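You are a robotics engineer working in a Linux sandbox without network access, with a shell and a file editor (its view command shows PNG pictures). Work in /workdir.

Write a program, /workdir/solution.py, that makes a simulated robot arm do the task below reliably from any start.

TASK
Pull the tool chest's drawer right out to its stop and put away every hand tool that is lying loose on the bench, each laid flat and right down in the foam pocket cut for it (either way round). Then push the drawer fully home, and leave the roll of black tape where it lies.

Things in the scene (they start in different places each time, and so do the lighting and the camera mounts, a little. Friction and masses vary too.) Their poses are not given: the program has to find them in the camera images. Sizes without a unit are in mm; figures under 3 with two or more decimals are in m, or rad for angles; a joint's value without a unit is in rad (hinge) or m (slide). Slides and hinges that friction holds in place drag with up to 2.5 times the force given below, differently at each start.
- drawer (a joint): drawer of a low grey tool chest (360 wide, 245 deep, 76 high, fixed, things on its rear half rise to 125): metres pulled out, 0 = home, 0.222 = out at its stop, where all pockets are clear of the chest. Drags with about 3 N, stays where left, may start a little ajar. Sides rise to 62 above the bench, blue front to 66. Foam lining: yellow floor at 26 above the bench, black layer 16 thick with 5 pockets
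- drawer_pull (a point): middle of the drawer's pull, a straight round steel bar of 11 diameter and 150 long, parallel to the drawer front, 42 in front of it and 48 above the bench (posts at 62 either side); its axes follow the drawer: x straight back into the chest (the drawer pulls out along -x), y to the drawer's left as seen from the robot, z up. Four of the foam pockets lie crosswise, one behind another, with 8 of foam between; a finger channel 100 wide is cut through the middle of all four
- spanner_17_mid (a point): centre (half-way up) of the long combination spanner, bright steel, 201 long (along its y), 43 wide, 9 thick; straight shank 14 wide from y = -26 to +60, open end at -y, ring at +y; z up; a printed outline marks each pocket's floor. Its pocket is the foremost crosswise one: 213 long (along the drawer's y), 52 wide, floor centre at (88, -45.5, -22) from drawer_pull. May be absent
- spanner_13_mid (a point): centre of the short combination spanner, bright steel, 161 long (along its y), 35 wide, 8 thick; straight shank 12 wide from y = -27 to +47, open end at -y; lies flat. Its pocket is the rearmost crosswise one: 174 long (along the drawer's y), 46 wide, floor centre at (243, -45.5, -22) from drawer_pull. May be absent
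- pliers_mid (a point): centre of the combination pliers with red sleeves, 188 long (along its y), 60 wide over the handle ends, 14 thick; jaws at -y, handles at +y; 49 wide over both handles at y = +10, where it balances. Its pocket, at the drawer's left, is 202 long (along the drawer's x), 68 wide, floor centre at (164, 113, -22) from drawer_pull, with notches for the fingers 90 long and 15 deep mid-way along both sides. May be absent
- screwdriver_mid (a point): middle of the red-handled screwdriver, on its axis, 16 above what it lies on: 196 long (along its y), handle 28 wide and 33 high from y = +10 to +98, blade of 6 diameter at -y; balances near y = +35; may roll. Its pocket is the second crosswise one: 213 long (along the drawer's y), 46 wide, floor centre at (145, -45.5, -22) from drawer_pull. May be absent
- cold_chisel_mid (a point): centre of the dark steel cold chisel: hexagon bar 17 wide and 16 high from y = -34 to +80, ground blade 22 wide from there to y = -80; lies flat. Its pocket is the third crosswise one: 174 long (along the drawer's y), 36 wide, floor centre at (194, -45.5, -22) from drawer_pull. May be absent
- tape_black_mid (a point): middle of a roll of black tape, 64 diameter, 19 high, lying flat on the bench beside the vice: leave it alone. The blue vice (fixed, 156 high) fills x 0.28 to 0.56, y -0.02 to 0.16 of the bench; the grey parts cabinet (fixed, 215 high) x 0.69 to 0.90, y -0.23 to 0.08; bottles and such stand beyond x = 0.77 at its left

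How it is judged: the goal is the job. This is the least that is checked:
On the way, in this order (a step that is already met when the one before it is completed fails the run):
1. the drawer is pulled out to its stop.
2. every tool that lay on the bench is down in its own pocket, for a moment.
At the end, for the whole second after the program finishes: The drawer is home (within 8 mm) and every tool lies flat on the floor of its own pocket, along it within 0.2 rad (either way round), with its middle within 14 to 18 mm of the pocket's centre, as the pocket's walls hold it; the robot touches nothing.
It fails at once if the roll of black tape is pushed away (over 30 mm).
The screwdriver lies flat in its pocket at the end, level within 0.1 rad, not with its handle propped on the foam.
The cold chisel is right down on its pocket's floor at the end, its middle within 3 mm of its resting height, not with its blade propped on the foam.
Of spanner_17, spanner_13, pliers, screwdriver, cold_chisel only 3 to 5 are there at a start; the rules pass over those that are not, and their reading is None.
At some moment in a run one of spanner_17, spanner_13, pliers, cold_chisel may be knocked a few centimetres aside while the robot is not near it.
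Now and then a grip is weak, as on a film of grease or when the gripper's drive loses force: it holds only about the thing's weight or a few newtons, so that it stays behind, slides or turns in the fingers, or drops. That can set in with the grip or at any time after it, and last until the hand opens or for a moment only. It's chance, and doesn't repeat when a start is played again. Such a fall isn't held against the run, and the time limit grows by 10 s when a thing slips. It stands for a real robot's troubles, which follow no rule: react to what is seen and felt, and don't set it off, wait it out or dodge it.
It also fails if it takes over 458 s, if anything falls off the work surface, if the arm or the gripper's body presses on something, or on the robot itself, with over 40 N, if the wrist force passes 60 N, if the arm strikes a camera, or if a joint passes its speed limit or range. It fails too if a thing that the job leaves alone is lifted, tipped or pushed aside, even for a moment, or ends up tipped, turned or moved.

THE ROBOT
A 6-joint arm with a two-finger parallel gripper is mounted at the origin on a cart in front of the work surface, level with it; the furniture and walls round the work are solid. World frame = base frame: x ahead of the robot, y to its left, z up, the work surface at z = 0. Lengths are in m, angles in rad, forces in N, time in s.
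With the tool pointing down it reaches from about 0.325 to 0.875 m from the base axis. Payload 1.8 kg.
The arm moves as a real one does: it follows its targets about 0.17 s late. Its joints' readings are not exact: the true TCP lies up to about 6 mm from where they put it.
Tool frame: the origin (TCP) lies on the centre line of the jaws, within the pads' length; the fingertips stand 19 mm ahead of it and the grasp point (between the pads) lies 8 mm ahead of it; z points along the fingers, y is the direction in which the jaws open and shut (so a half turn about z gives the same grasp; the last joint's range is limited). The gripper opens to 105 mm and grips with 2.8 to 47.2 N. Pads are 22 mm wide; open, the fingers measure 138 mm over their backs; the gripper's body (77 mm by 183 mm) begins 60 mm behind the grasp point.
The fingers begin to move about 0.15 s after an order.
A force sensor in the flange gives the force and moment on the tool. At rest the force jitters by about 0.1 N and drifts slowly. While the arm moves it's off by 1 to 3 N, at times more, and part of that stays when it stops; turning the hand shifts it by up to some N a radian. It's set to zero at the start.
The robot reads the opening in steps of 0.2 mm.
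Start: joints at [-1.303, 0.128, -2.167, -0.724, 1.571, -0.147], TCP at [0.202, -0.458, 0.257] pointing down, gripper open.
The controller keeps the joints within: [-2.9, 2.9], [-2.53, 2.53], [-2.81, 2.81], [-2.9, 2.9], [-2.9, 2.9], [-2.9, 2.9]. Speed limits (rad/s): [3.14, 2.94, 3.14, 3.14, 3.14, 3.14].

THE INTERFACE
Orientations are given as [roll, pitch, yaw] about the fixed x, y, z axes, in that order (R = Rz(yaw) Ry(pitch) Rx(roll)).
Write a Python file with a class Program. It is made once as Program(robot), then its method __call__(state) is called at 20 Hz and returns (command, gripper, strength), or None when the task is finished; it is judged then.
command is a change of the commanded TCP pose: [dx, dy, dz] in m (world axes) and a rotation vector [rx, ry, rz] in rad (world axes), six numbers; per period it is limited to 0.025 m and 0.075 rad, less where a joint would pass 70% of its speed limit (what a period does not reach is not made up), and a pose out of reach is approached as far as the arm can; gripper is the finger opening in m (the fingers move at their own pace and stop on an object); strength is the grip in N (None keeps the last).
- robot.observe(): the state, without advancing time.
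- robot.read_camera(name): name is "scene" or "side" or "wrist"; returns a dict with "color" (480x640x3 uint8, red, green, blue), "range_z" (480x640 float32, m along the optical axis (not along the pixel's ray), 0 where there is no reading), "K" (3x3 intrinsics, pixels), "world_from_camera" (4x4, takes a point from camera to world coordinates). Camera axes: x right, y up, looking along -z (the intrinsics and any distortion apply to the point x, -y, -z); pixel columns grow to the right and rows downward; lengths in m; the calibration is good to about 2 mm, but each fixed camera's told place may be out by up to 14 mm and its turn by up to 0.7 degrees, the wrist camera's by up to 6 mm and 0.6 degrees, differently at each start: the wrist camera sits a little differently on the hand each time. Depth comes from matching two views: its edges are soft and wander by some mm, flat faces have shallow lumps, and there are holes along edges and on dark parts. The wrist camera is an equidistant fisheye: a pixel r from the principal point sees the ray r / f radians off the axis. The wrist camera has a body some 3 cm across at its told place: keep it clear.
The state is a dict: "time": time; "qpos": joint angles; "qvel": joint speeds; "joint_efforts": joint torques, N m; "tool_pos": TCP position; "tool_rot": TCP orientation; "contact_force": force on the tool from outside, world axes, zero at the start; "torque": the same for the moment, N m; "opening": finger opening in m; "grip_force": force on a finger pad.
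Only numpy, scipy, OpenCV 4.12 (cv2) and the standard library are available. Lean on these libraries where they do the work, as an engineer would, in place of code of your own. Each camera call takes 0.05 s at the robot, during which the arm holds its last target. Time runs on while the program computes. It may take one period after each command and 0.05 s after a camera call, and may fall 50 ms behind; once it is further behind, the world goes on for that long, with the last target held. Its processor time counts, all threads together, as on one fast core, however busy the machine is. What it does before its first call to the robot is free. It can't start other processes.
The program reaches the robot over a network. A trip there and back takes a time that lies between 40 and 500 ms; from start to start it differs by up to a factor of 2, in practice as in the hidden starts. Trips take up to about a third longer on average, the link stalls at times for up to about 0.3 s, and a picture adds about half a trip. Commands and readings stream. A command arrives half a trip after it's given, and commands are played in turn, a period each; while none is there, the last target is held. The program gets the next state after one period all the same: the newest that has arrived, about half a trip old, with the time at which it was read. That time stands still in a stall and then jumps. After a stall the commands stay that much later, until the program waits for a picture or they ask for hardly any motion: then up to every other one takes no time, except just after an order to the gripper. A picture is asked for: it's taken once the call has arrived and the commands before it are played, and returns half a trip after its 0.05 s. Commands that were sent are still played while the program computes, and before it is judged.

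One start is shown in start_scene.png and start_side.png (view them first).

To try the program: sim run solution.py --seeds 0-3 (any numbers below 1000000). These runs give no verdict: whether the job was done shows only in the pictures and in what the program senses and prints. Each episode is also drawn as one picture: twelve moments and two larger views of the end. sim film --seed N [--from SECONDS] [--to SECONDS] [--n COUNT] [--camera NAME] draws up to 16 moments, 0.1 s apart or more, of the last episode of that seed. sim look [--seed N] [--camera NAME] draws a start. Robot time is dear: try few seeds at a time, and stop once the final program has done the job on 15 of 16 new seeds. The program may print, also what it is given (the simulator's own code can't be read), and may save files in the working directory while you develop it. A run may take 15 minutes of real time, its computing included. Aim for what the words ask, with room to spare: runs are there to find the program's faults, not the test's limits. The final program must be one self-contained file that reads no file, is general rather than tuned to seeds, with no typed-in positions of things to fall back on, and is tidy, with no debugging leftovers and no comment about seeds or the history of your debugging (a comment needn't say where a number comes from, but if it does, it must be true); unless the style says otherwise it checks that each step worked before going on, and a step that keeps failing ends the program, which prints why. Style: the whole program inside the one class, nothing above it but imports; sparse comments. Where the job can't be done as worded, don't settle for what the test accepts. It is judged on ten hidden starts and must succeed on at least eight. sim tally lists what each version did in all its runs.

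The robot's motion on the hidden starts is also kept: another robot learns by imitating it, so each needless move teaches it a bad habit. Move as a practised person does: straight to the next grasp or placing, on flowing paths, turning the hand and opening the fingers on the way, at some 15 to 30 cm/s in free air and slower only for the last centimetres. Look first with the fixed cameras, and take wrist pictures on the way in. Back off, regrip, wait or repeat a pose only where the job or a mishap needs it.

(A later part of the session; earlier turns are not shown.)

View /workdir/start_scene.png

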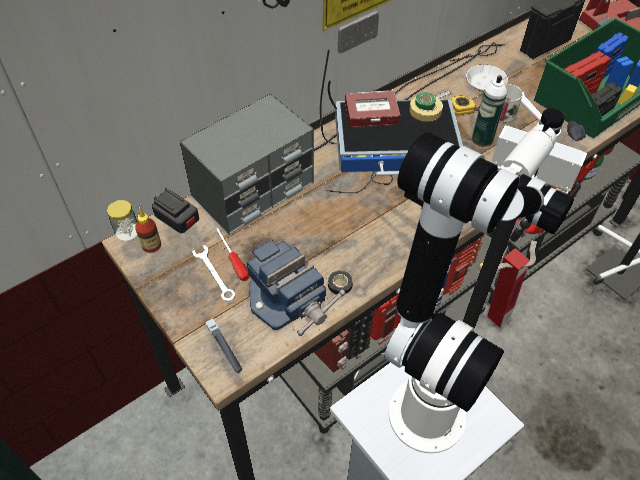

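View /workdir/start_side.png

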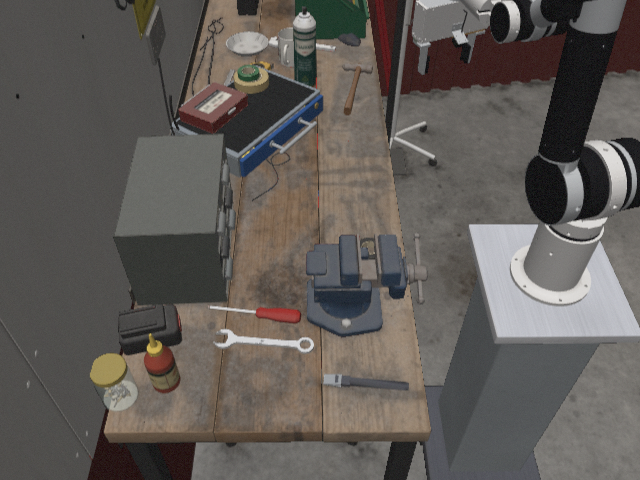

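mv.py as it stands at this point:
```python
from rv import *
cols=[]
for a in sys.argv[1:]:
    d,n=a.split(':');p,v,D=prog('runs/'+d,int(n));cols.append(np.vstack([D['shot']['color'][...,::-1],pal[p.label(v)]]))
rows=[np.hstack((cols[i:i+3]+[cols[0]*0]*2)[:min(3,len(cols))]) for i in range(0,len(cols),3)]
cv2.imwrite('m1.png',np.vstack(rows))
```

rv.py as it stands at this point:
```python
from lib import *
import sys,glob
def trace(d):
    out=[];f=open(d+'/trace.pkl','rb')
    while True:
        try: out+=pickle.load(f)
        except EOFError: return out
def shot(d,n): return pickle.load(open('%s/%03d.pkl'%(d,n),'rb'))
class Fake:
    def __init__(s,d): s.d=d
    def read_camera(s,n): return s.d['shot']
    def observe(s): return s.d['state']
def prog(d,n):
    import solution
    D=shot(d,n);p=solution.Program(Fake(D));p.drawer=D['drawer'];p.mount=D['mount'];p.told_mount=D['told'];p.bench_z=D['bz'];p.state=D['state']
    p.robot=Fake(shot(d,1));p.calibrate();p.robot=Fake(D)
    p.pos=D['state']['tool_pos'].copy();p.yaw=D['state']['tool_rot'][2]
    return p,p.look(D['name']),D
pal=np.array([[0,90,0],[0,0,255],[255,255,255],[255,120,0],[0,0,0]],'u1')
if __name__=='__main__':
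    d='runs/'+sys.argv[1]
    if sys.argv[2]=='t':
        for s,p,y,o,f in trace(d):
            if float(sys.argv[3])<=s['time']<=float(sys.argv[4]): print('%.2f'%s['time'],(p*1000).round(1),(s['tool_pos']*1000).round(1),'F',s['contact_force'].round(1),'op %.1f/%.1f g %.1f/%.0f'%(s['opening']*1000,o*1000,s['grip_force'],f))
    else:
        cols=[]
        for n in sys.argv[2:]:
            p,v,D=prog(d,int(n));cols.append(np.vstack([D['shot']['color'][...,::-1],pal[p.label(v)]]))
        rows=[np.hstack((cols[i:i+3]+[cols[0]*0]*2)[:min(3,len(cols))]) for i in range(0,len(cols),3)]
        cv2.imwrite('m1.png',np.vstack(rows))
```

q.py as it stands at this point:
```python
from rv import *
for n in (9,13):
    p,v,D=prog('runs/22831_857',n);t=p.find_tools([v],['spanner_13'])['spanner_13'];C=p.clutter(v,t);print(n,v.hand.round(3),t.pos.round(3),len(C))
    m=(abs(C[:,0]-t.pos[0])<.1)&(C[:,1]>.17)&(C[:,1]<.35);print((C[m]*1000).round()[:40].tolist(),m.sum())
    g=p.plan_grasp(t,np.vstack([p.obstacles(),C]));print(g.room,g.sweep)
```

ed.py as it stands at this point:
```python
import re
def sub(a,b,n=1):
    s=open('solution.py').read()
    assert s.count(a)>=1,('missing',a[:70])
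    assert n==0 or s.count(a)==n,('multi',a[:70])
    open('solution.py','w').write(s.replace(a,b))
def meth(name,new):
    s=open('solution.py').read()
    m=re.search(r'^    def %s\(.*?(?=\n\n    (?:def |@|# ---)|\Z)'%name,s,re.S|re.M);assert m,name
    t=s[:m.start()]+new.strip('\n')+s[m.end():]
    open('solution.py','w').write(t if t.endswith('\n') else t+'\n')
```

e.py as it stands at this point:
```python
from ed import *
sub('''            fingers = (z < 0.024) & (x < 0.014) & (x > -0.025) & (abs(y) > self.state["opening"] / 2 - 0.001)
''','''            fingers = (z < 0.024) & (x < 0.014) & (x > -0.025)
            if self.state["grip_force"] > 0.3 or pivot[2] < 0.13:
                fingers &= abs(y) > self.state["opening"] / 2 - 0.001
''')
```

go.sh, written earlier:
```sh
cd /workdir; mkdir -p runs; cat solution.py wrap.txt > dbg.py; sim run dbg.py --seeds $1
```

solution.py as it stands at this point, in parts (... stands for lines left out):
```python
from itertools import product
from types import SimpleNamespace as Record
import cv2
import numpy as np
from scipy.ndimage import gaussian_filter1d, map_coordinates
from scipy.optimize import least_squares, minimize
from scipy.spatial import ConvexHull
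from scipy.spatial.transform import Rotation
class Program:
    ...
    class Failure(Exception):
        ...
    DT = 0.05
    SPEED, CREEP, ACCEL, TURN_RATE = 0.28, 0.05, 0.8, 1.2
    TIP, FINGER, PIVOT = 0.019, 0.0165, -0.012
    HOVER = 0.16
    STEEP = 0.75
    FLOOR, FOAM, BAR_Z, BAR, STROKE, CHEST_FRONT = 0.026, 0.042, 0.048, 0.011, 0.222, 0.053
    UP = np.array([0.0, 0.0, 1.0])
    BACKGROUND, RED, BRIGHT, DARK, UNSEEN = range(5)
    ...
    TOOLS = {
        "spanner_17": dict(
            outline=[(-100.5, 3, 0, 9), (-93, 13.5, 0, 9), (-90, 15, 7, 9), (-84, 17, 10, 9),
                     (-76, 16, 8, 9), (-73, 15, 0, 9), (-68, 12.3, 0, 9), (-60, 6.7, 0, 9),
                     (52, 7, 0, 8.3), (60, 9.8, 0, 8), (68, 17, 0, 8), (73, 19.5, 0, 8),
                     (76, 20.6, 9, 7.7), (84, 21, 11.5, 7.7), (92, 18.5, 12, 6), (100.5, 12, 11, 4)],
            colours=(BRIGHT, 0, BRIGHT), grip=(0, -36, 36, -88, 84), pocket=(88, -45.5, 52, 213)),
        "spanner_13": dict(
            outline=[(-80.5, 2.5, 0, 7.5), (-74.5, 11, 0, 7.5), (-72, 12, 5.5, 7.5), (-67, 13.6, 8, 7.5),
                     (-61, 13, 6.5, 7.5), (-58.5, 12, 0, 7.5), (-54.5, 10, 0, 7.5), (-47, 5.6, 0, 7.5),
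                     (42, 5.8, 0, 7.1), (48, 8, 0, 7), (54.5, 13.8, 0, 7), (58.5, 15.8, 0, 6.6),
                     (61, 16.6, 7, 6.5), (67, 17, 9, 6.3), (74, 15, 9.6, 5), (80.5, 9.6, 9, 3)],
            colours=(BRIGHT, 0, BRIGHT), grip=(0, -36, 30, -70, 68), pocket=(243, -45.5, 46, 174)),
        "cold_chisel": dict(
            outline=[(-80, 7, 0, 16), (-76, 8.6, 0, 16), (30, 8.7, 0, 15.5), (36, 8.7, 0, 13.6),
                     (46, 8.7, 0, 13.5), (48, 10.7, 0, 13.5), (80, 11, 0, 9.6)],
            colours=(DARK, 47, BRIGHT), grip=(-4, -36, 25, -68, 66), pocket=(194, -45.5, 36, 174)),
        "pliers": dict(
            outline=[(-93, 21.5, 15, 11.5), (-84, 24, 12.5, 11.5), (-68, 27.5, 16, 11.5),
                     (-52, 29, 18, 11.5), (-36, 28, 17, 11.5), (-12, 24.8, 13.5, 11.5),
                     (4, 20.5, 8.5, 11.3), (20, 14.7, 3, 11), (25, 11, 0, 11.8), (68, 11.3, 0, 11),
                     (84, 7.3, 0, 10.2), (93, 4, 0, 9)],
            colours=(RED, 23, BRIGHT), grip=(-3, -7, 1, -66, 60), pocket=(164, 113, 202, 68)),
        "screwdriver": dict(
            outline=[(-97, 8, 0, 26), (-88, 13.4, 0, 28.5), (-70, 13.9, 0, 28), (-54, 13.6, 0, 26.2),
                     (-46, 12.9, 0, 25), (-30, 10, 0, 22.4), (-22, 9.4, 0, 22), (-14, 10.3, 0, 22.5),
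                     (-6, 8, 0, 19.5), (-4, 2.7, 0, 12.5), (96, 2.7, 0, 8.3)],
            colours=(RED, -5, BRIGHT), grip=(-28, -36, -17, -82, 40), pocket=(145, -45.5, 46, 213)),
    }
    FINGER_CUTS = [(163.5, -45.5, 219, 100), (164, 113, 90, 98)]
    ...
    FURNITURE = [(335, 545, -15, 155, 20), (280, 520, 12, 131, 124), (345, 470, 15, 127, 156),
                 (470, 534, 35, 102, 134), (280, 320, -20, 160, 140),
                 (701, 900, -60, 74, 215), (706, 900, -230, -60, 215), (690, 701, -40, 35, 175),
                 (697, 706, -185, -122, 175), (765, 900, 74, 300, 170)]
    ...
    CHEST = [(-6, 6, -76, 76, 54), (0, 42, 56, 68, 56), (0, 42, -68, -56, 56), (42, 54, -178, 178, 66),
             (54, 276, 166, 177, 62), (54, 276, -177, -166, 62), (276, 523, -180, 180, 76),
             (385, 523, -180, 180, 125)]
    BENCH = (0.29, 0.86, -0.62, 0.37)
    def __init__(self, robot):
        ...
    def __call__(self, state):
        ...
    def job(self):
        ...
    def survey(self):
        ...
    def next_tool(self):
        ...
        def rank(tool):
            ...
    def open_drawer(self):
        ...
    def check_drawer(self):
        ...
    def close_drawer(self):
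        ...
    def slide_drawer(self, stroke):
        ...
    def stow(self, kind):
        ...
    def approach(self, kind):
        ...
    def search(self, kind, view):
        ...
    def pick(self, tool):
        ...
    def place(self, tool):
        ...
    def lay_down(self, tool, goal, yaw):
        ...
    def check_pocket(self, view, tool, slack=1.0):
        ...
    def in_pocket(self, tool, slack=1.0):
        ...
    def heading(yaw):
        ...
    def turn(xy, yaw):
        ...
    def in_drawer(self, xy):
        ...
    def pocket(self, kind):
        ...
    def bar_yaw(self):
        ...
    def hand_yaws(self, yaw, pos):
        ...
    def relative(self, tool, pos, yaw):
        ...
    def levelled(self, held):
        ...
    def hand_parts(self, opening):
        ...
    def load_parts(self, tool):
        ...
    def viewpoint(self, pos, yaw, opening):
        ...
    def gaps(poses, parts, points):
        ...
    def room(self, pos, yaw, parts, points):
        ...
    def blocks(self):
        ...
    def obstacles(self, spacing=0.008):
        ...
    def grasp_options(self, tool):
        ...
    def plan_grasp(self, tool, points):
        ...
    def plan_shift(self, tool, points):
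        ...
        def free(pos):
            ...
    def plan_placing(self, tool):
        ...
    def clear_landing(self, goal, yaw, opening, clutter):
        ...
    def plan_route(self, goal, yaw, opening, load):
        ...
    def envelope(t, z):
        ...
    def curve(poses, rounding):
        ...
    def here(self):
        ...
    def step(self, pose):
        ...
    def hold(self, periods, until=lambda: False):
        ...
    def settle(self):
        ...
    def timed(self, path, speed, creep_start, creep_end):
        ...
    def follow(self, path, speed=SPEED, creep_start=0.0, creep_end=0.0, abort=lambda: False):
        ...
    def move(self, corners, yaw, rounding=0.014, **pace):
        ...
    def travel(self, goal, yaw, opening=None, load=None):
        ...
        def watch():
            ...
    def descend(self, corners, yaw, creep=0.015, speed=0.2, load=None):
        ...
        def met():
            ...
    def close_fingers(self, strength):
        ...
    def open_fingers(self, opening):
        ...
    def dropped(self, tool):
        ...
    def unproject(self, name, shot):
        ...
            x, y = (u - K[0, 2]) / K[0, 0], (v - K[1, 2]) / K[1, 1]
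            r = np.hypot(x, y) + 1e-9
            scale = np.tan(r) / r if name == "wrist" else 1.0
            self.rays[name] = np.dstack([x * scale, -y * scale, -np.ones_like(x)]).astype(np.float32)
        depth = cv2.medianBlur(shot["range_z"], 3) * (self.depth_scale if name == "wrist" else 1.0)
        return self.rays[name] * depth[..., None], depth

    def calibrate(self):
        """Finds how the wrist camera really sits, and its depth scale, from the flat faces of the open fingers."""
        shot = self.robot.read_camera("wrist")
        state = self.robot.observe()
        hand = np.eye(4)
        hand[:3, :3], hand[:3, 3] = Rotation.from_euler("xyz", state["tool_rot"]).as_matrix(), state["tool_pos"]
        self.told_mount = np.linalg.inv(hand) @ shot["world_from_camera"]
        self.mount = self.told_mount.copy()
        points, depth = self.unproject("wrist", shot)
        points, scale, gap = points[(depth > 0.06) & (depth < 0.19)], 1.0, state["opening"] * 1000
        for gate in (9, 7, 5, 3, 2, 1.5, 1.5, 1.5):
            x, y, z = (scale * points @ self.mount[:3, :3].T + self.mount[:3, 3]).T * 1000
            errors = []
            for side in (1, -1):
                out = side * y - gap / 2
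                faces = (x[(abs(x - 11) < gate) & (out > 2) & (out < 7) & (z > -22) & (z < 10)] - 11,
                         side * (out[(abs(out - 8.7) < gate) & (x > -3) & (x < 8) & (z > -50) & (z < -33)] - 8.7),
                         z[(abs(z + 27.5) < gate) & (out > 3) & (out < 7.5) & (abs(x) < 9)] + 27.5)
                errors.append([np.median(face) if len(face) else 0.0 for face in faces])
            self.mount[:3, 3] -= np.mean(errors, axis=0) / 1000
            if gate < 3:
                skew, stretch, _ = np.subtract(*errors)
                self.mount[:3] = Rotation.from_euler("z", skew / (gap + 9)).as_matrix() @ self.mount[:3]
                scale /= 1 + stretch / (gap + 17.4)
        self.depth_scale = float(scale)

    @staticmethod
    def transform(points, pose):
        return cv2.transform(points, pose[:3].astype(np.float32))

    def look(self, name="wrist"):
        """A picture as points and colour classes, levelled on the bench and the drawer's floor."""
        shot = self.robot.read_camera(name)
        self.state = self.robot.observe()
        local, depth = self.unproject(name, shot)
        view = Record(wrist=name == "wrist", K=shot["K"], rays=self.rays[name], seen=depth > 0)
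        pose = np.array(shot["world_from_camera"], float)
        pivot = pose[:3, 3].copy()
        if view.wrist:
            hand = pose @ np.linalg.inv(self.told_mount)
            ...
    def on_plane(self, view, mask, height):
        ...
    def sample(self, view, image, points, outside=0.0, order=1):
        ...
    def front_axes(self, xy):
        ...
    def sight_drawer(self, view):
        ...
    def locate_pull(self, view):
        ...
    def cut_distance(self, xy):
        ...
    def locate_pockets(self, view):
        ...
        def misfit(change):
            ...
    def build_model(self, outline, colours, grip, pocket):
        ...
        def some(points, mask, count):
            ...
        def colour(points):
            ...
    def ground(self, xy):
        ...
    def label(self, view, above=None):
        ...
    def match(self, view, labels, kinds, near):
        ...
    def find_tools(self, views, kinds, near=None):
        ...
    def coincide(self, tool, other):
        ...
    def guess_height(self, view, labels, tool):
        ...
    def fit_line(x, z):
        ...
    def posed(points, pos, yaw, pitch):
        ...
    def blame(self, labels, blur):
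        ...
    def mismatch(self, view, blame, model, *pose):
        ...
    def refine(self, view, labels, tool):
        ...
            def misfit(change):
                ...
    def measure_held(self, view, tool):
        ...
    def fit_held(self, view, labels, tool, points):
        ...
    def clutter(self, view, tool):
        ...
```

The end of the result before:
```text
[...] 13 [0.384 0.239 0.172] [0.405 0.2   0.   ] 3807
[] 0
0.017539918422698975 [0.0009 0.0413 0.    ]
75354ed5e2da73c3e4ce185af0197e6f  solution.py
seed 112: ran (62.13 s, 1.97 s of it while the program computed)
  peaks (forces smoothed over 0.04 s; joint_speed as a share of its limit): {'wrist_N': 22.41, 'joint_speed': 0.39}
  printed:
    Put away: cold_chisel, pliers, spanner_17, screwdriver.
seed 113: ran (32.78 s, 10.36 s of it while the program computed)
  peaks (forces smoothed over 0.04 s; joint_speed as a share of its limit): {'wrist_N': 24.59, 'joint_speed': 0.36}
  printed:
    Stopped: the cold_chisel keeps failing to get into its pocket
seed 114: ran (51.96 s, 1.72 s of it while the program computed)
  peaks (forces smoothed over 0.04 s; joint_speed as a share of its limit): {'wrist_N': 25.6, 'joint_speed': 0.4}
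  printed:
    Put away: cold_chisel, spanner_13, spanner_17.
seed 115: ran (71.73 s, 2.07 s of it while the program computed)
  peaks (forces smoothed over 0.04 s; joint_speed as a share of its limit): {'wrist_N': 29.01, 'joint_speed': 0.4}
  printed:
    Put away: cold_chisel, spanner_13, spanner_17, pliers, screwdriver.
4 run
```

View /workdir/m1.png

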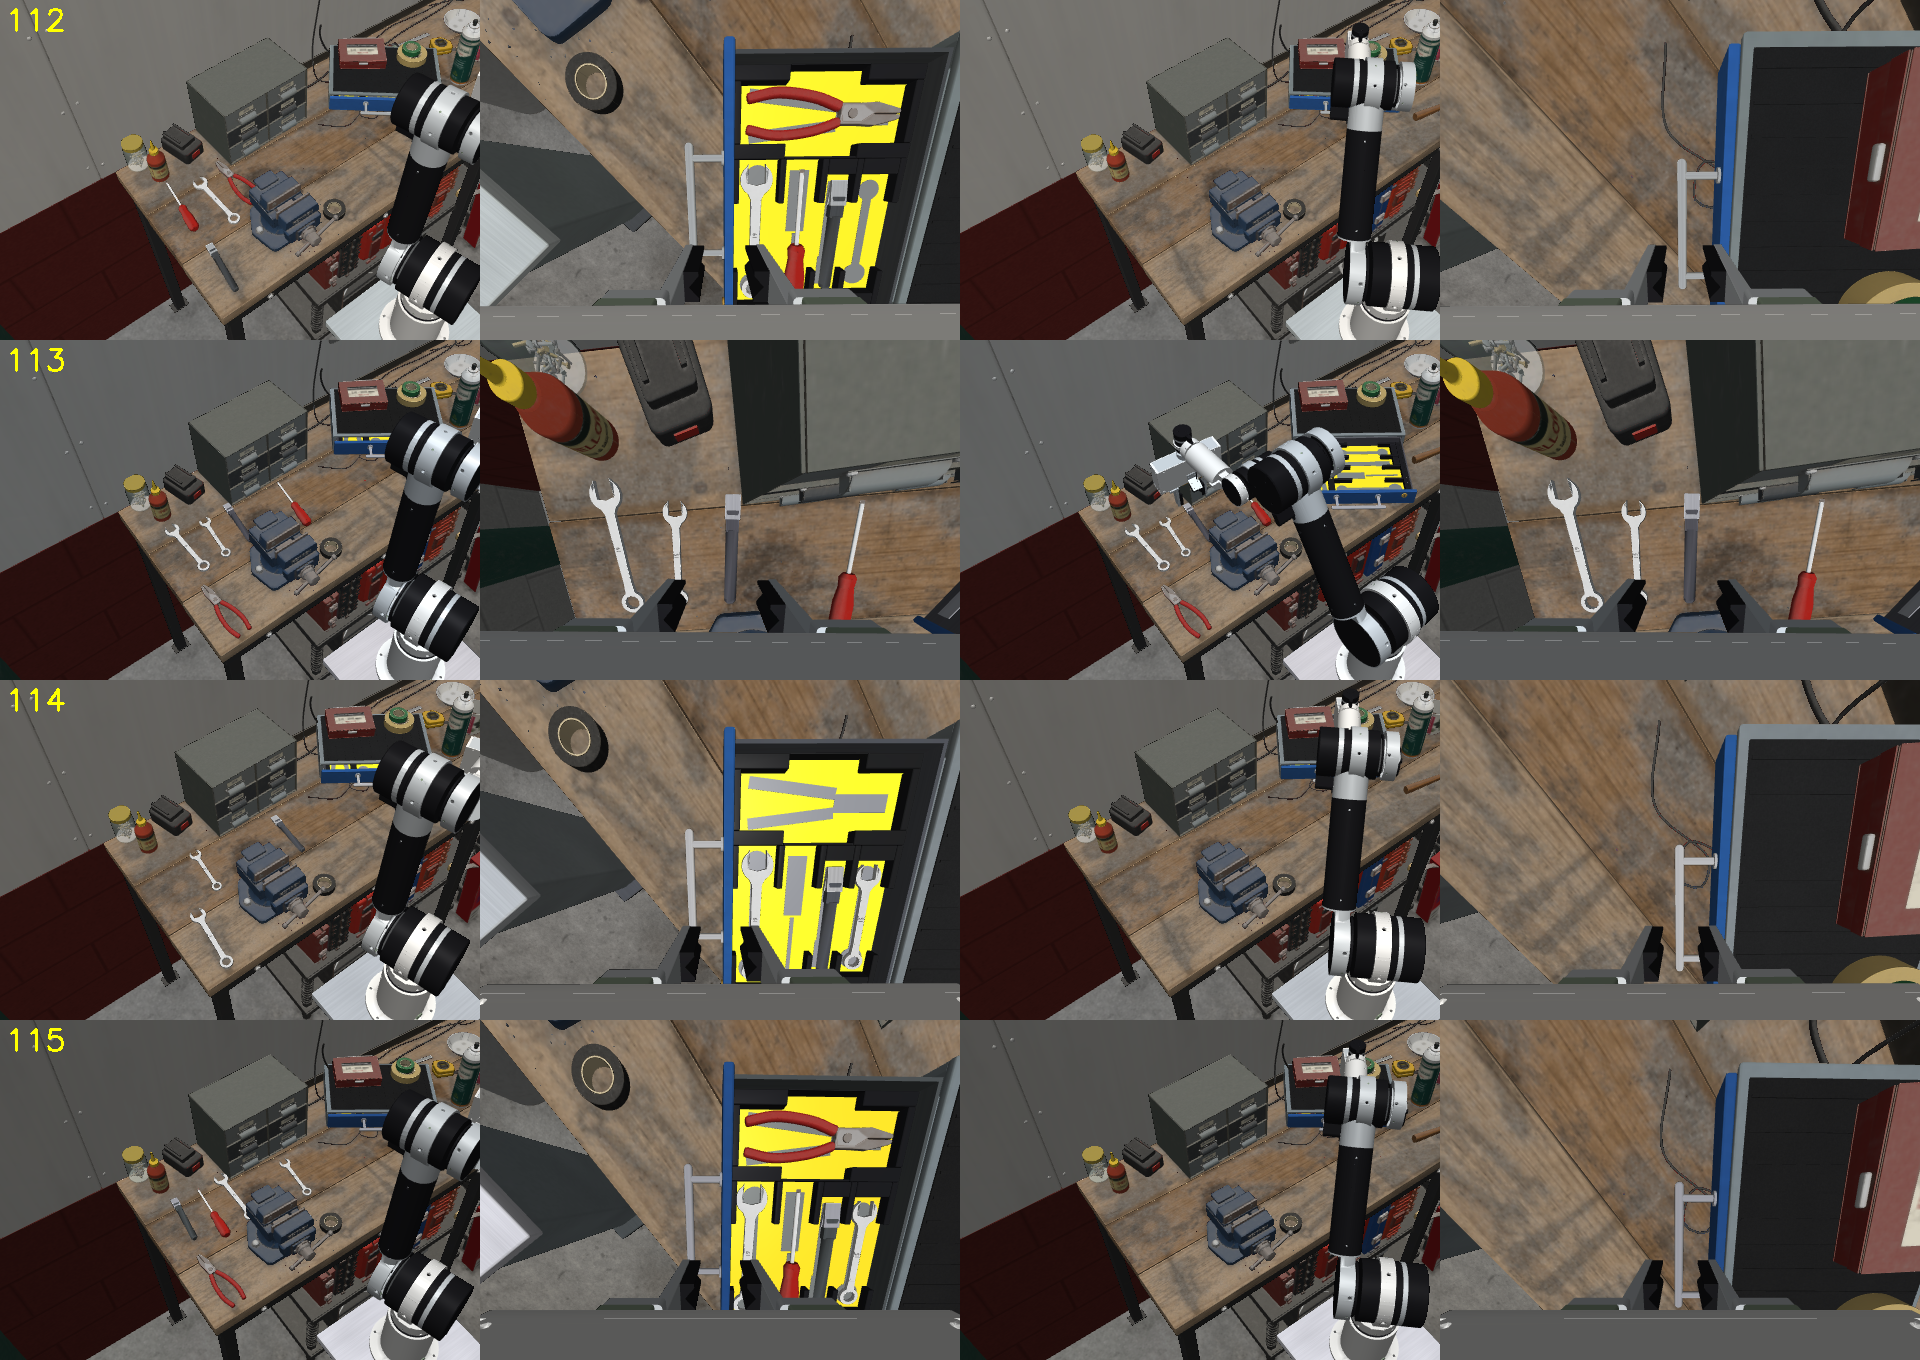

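```bash
cd /workdir && sh go.sh 113 | tee o.txt | cut -c1-260 | head -20; d=$(grep -o 'runs/[0-9_]*' o.txt | head -1 | cut -d/ -f2); python3 mv.py $d:5 $d:6 $d:7
```

View /workdir/m1.png

```text
seed 113: ran (32.45 s, 7.59 s of it while the program computed)
  peaks (forces smoothed over 0.04 s; joint_speed as a share of its limit): {'wrist_N': 24.1, 'joint_speed': 0.36}
  printed:
    /workdir/runs/23099_847
    1.2 #3 found spanner_13(645 170 0.0 y-0.068 p0.000 s0.93) pliers(403 294 0.0 y0.069 p0.000 s0.89) spanner_17(633 270 0.0 y0.059 p0.000 s0.88) cold_chisel(650 90 0.0 y-0.080 p0.000 s0.78) screwdriver(610 -86 0.0 y-0.092 p0.000 s0.64)
    4.6 #4 pull [ 545.3 -408.4] d [-6.4 14.6] -0.636 ajar 13.8
    9.3 #4 slide -208.2 moved 210.1 open 14.7 True
    12.5 #5 found
    12.5 #5 SEARCH cold_chisel
    12.5 #5 found screwdriver(619 -83 -0.6 y-0.154 p-0.001 s0.64) spanner_17(662 257 -0.1 y0.041 p0.010 s0.56)
    14.3 #7 found spanner_13(645 171 0.0 y-0.068 p0.000 s0.91) pliers(430 278 0.0 y0.066 p0.000 s0.89) spanner_17(638 268 0.0 y0.056 p0.000 s0.88) cold_chisel(650 90 0.0 y-0.080 p0.000 s0.78) screwdriver(522 -85 0.0 y-3.022 p0.000 s0.41)
    15.4 #8 found
    15.4 #8 SEARCH cold_chisel
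    15.4 #8 found spanner_17(663 258 -0.0 y0.030 p0.011 s0.67) screwdriver(628 -86 -1.3 y-0.167 p0.007 s0.48)
    17.3 #10 found spanner_13(647 171 0.0 y-0.073 p0.000 s0.92) pliers(407 295 0.0 y0.068 p0.000 s0.89) spanner_17(638 270 0.0 y0.057 p0.000 s0.88) cold_chisel(652 90 0.0 y-0.078 p0.000 s0.78) screwdriver(580 -65 0.0 y-0.120 p0.000 s0.49)
    18.2 #11 found
    18.2 #11 SEARCH cold_chisel
    18.2 #11 found spanner_17(663 258 -0.1 y0.033 p0.009 s0.64)
    20.3 #13 found spanner_13(648 172 0.0 y-0.073 p0.000 s0.91) pliers(407 293 0.0 y0.065 p0.000 s0.89) spanner_17(637 268 0.0 y0.058 p0.000 s0.88) cold_chisel(653 91 0.0 y-0.080 p0.000 s0.79) screwdriver(520 -83 0.0 y-3.051 p0.000 s0.42)
    21.1 #14 found
```

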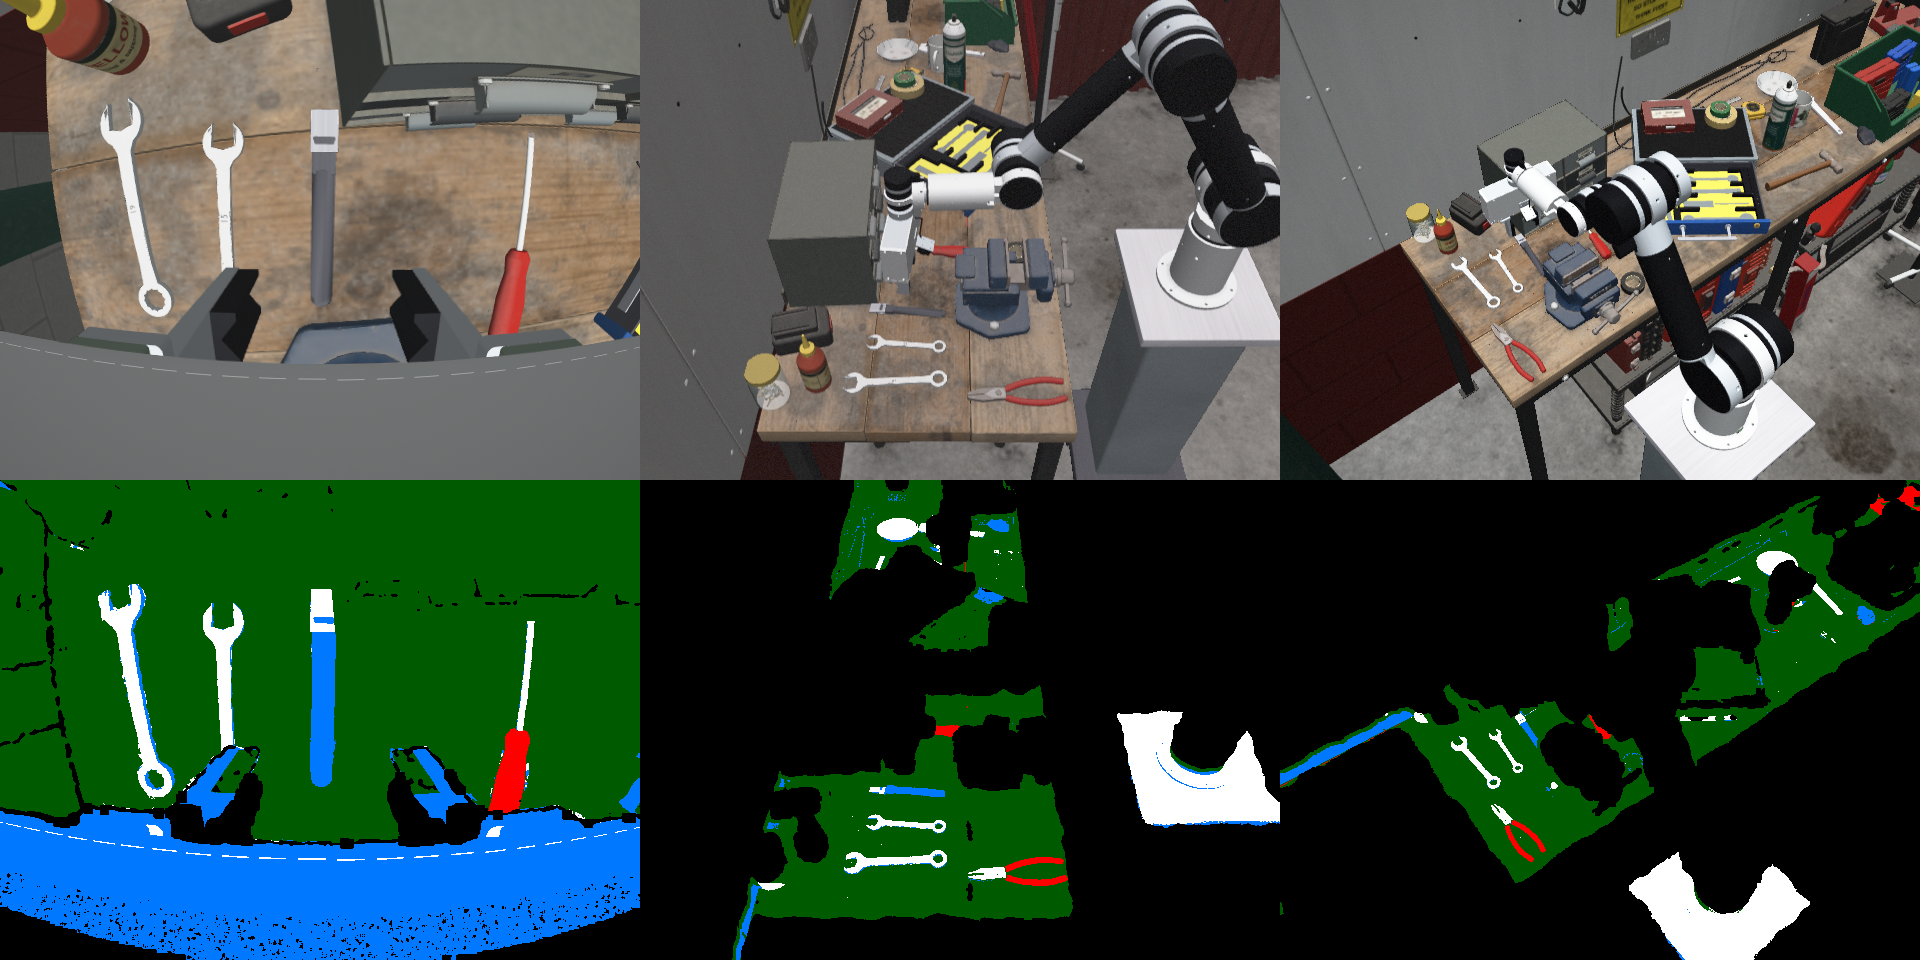

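```bash
cd /workdir && cat > q.py <<'E'
from rv import *
import solution
seen=set()
for d in sorted(glob.glob('runs/*')):
    k=d.split('_')[1]
    if k in seen: continue
    seen.add(k)
    try: D=shot(d,1)
    except Exception: continue
    if D['name']!='wrist': continue
    p=solution.Program(Fake(D));p.calibrate();print(d,((p.mount-p.told_mount)[:3,3]*1000).round(1),round(p.depth_scale,4),(p.told_mount[:3,3]*1000).round(1),D['state']['opening'])
D=shot('runs/23099_847',1);p=solution.Program(Fake(D));p.calibrate();p.depth_scale=1.
P,dep=p.unproject('wrist',D['shot']);P=P[(dep>.06)&(dep<.19)];x,y,z=(P@p.told_mount[:3,:3].T+p.told_mount[:3,3]).T*1000
im=np.zeros((700,1500,3),'u1')
def put(a,b,ox,c):
    i=(b*5+450).astype(int);j=(a*5+ox).astype(int);m=(i>=0)&(i<700)&(j>=0)&(j<1500);im[i[m],j[m]]=c
m=(abs(y)>45)&(abs(y)<70)&(x<45)
put(y,z,450,(255,255,255));put(x[m],z[m],1200,(0,255,255))
cv2.imwrite('m1.png',np.vstack([im,np.pad(D['shot']['color'][...,::-1],((0,0),(0,860),(0,0)))]))
E
python3 q.py
```

View /workdir/m1.png

```text
runs/19852_849 [ 2.9 -2.7  0.5] 1.0088 [  67.9   -0.  -134.1] 0.105324
runs/19852_881 [ 2.3  3.5 -0.3] 0.9988 [  67.9   -0.  -134.1] 0.105324
runs/20170_485 [-1.  -0.2 -5.9] 1.0014 [  67.9   -0.  -134.1] 0.105324
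runs/20171_288 [ 4.2 -1.6 -2.6] 0.9998 [  67.9   -0.  -134.1] 0.105324
runs/20171_369 [-4.3 -2.3 -3.7] 0.9926 [  67.9   -0.  -134.1] 0.105324
runs/20171_481 [-0.3 -0.7  1.1] 1.0024 [  67.9   -0.  -134.1] 0.105324
runs/20750_278 [ 0.1  1.2 -0.1] 0.994 [  67.9   -0.  -134.1] 0.105324
runs/20750_739 [ 0.2 -2.7  3. ] 0.9948 [  67.9   -0.  -134.1] 0.105324
runs/21014_435 [ 3.2  3.3 -4.5] 1.0016 [  67.9    0.  -134.1] 0.105324
runs/21015_246 [ 1.6  1.3 -0.2] 0.9977 [  67.9   -0.  -134.1] 0.105324
runs/21015_516 [ 0.1 -3.1  0.1] 1.0037 [  67.9   -0.  -134.1] 0.105324
runs/21015_994 [ 4.3 -2.2 -3.1] 0.9965 [  67.9   -0.  -134.1] 0.105324
runs/21356_356 [-1.7 -0.5  2.3] 1.0066 [  67.9   -0.  -134.1] 0.105324
runs/21356_983 [ 0.  -3.6  1.4] 1.0034 [  67.9   -0.  -134.1] 0.105324
runs/21486_634 [ 2.4 -2.7 -0.2] 1.0038 [  67.9   -0.  -134.1] 0.105324
runs/21486_860 [-0.7  4.6  2.2] 1.0007 [  67.9   -0.  -134.1] 0.105324
runs/22224_429 [-3.2  0.1  2.1] 1.007 [  67.9   -0.  -134.1] 0.105324
runs/22224_950 [3.1 0.2 1.7] 0.9976 [  67.9   -0.  -134.1] 0.105324
runs/22831_857 [ 1.6 -1.2 -0.8] 1.0018 [  67.9    0.  -134.1] 0.105324
runs/23099_847 [ 9.4 -1.  -1.7] 1.0 [  67.9   -0.  -134.1] 0.105324
```

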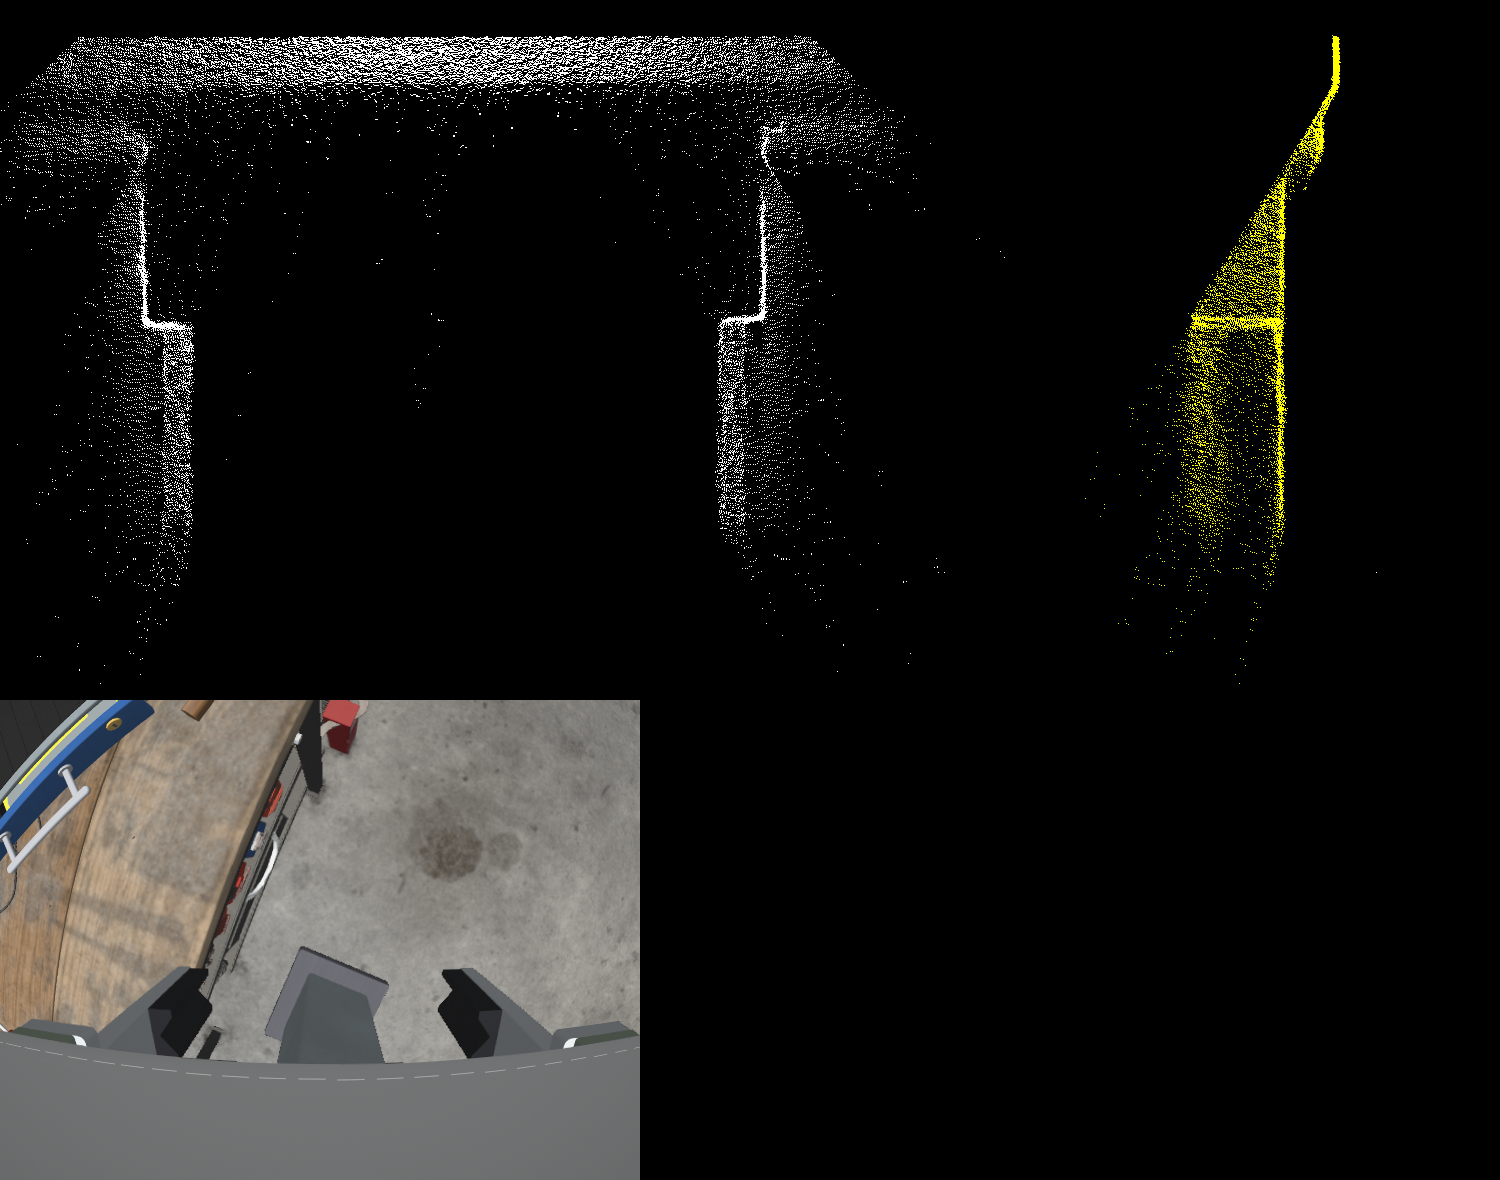

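```bash
cd /workdir && cat > t6.py <<'E'
from rv import *
import solution,copy,time
from scipy.spatial.transform import Rotation as Ro
seen=set();rng=np.random.default_rng(1);E=[]
for d in sorted(glob.glob('runs/*')):
    k=d.split('_')[1]
    if k in seen: continue
    seen.add(k);D=shot(d,1)
    p=solution.Program(Fake(D));p.calibrate();M=p.mount.copy();sc=p.depth_scale;H=D['shot']['world_from_camera']@np.linalg.inv(p.told_mount);T=p.told_mount.copy()
    e=[]
    for c in list(np.array(list(np.ndindex(2,2,2)))*2-1)+list(rng.uniform(-1,1,(16,3))):
        N=T.copy();N[:3,3]=M[:3,3]+c*.0075;D['shot']['world_from_camera']=H@N
        p.depth_scale=1.;p.calibrate();e.append(max(abs(p.mount[:3,3]-M[:3,3]).max()*1000,abs(p.depth_scale-sc)*200))
    print(d,((M-T)[:3,3]*1000).round(1),round(sc,4),'worst %.2f'%max(e),'bad',sum(np.array(e)>.4))
E
cat > e.py <<'E'
from ed import *
sub('''        for gate in (9, 7, 5, 3, 2, 1.5, 1.5, 1.5):
''','''        x, y, z = (points @ self.mount[:3, :3].T + self.mount[:3, 3]).T * 1000
        self.mount[0, 3] -= (np.percentile(x[(abs(z + 15) < 20) & (abs(y) < gap / 2 + 20)], 90) - 11) / 1000
        for gate in (9, 7, 5, 3, 2, 1.5, 1.5, 1.5):
''')
sub("x[(abs(x - 11) < gate) &","x[(abs(x - 11) < min(gate, 3)) &")
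E
python3 t6.py | awk '{s+=$NF} END{print "before, bad:",s}'; python3 e.py; python3 t6.py
```

```text
before, bad: 66
runs/19852_849 [ 2.9 -2.7  0.5] 1.0088 worst 5.81 bad 2
runs/19852_881 [ 2.3  3.5 -0.3] 0.9988 worst 13.56 bad 2
runs/20170_485 [-1.  -0.2 -5.9] 1.0014 worst 4.52 bad 2
runs/20171_288 [ 4.2 -1.6 -2.6] 0.9998 worst 13.41 bad 6
runs/20171_369 [-4.3 -2.3 -3.7] 0.9926 worst 10.39 bad 2
runs/20171_481 [-0.3 -0.7  1.1] 1.0024 worst 9.90 bad 2
runs/20750_278 [ 0.1  1.2 -0.1] 0.994 worst 15.51 bad 4
runs/20750_739 [ 0.2 -2.7  3. ] 0.9948 worst 11.05 bad 4
runs/21014_435 [ 3.2  3.3 -4.5] 1.0016 worst 10.48 bad 4
runs/21015_246 [ 1.6  1.3 -0.2] 0.9977 worst 14.55 bad 4
runs/21015_516 [ 0.1 -3.1  0.1] 1.0037 worst 6.98 bad 2
runs/21015_994 [ 4.3 -2.2 -3.1] 0.9965 worst 5.47 bad 2
runs/21356_356 [-1.7 -0.5  2.3] 1.0066 worst 4.22 bad 2
runs/21356_983 [ 0.  -3.6  1.4] 1.0034 worst 11.76 bad 4
runs/21486_634 [ 2.4 -2.7 -0.2] 1.0038 worst 3.31 bad 2
runs/21486_860 [-0.7  4.6  2.2] 1.0007 worst 8.75 bad 2
runs/22224_429 [-3.2  0.1  2.1] 1.007 worst 7.38 bad 4
runs/22224_950 [3.1 0.2 1.7] 0.9976 worst 11.54 bad 2
runs/22831_857 [ 1.6 -1.2 -0.8] 1.0018 worst 0.00 bad 0
runs/23099_847 [-5.4 -0.7 -1. ] 0.9908 worst 11.44 bad 2
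```

```bash
cd /workdir && cat > e.py <<'E'
from ed import *
meth('calibrate','''
    def calibrate(self):
        """Finds how the wrist camera really sits, and its depth scale, from the flat faces of the open fingers."""
        shot = self.robot.read_camera("wrist")
        state = self.robot.observe()
        hand = np.eye(4)
        hand[:3, :3], hand[:3, 3] = Rotation.from_euler("xyz", state["tool_rot"]).as_matrix(), state["tool_pos"]
        self.told_mount = np.linalg.inv(hand) @ shot["world_from_camera"]
        self.mount = self.told_mount.copy()
        points, depth = self.unproject("wrist", shot)
        points, scale, gap = points[(depth > 0.06) & (depth < 0.19)], 1.0, state["opening"] * 1000

        def face_errors(side, gate):
            """In mm, off a finger's front, its inner face and the ledge on top of its pad."""
            x, y, z = (scale * points @ self.mount[:3, :3].T + self.mount[:3, 3]).T * 1000
            out = side * y - gap / 2
            return (x[(abs(x - 11) < gate) & (out > -2) & (out < 12) & (z > -22) & (z < 10)] - 11,
                    side * (out[(abs(out - 8.7) < gate) & (x > -3) & (x < 8) & (z > -50) & (z < -36)] - 8.7),
                    z[(abs(z + 27.5) < gate) & (out > 3) & (out < 7.5) & (abs(x) < 9)] + 27.5)

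        for axis in range(3):
            errors = np.concatenate([face_errors(side, 11)[axis] for side in (1, -1)])
            counts, edges = np.histogram(errors, 22, (-11, 11))
            self.mount[axis, 3] -= (edges[gaussian_filter1d(counts * 1.0, 0.7).argmax()] + 0.5) / 1000
        for gate in (3, 2, 1.5, 1.5, 1.5):
            faces = [face_errors(side, gate) for side in (1, -1)]
            if min(len(face) for finger in faces for face in finger) < 20:
                raise self.Failure("the wrist camera does not see the fingers where they should be")
            errors = [[np.median(face) for face in finger] for finger in faces]
            self.mount[:3, 3] -= np.mean(errors, axis=0) / 1000
            skew, stretch, _ = np.subtract(*errors)
            self.mount[:3] = Rotation.from_euler("z", skew / (gap + 9)).as_matrix() @ self.mount[:3]
            scale /= 1 + stretch / (gap + 17.4)
        self.depth_scale = float(scale)
''')
E
python3 e.py; python3 t6.py
```

```text
runs/19852_849 [ 2.9 -2.7  0.6] 1.0083 worst 0.00 bad 0
runs/19852_881 [ 2.2  3.4 -0.3] 0.9988 worst 0.00 bad 0
runs/20170_485 [-1.2 -0.2 -5.7] 0.9996 worst 0.02 bad 0
runs/20171_288 [ 4.1 -1.6 -2.6] 0.9998 worst 0.00 bad 0
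runs/20171_369 [-4.3 -2.5 -3.9] 0.9942 worst 0.01 bad 0
runs/20171_481 [-0.3 -0.6  1.1] 1.0027 worst 0.00 bad 0
runs/20750_278 [-0.   1.2 -0. ] 0.9938 worst 0.00 bad 0
runs/20750_739 [-0.  -2.9  3. ] 0.995 worst 0.00 bad 0
runs/21014_435 [ 3.2  3.1 -4.5] 1.0019 worst 0.00 bad 0
runs/21015_246 [ 1.4  1.3 -0.2] 0.9976 worst 0.00 bad 0
runs/21015_516 [-0.1 -3.1  0.1] 1.0033 worst 0.00 bad 0
runs/21015_994 [ 4.2 -2.2 -3. ] 0.996 worst 0.00 bad 0
runs/21356_356 [-1.8 -0.6  2.2] 1.0072 worst 0.00 bad 0
runs/21356_983 [-0.1 -3.7  1.4] 1.0035 worst 0.00 bad 0
runs/21486_634 [ 2.3 -2.7 -0.1] 1.0031 worst 0.00 bad 0
runs/21486_860 [-0.7  4.5  2.3] 1.0005 worst 0.00 bad 0
runs/22224_429 [-3.2  0.2  2. ] 1.0076 worst 0.00 bad 0
runs/22224_950 [3.  0.2 1.8] 0.9972 worst 0.00 bad 0
runs/22831_857 [ 1.5 -1.1 -0.8] 1.0018 worst 0.00 bad 0
runs/23099_847 [-5.5 -0.6 -1. ] 0.9909 worst 0.00 bad 0
```

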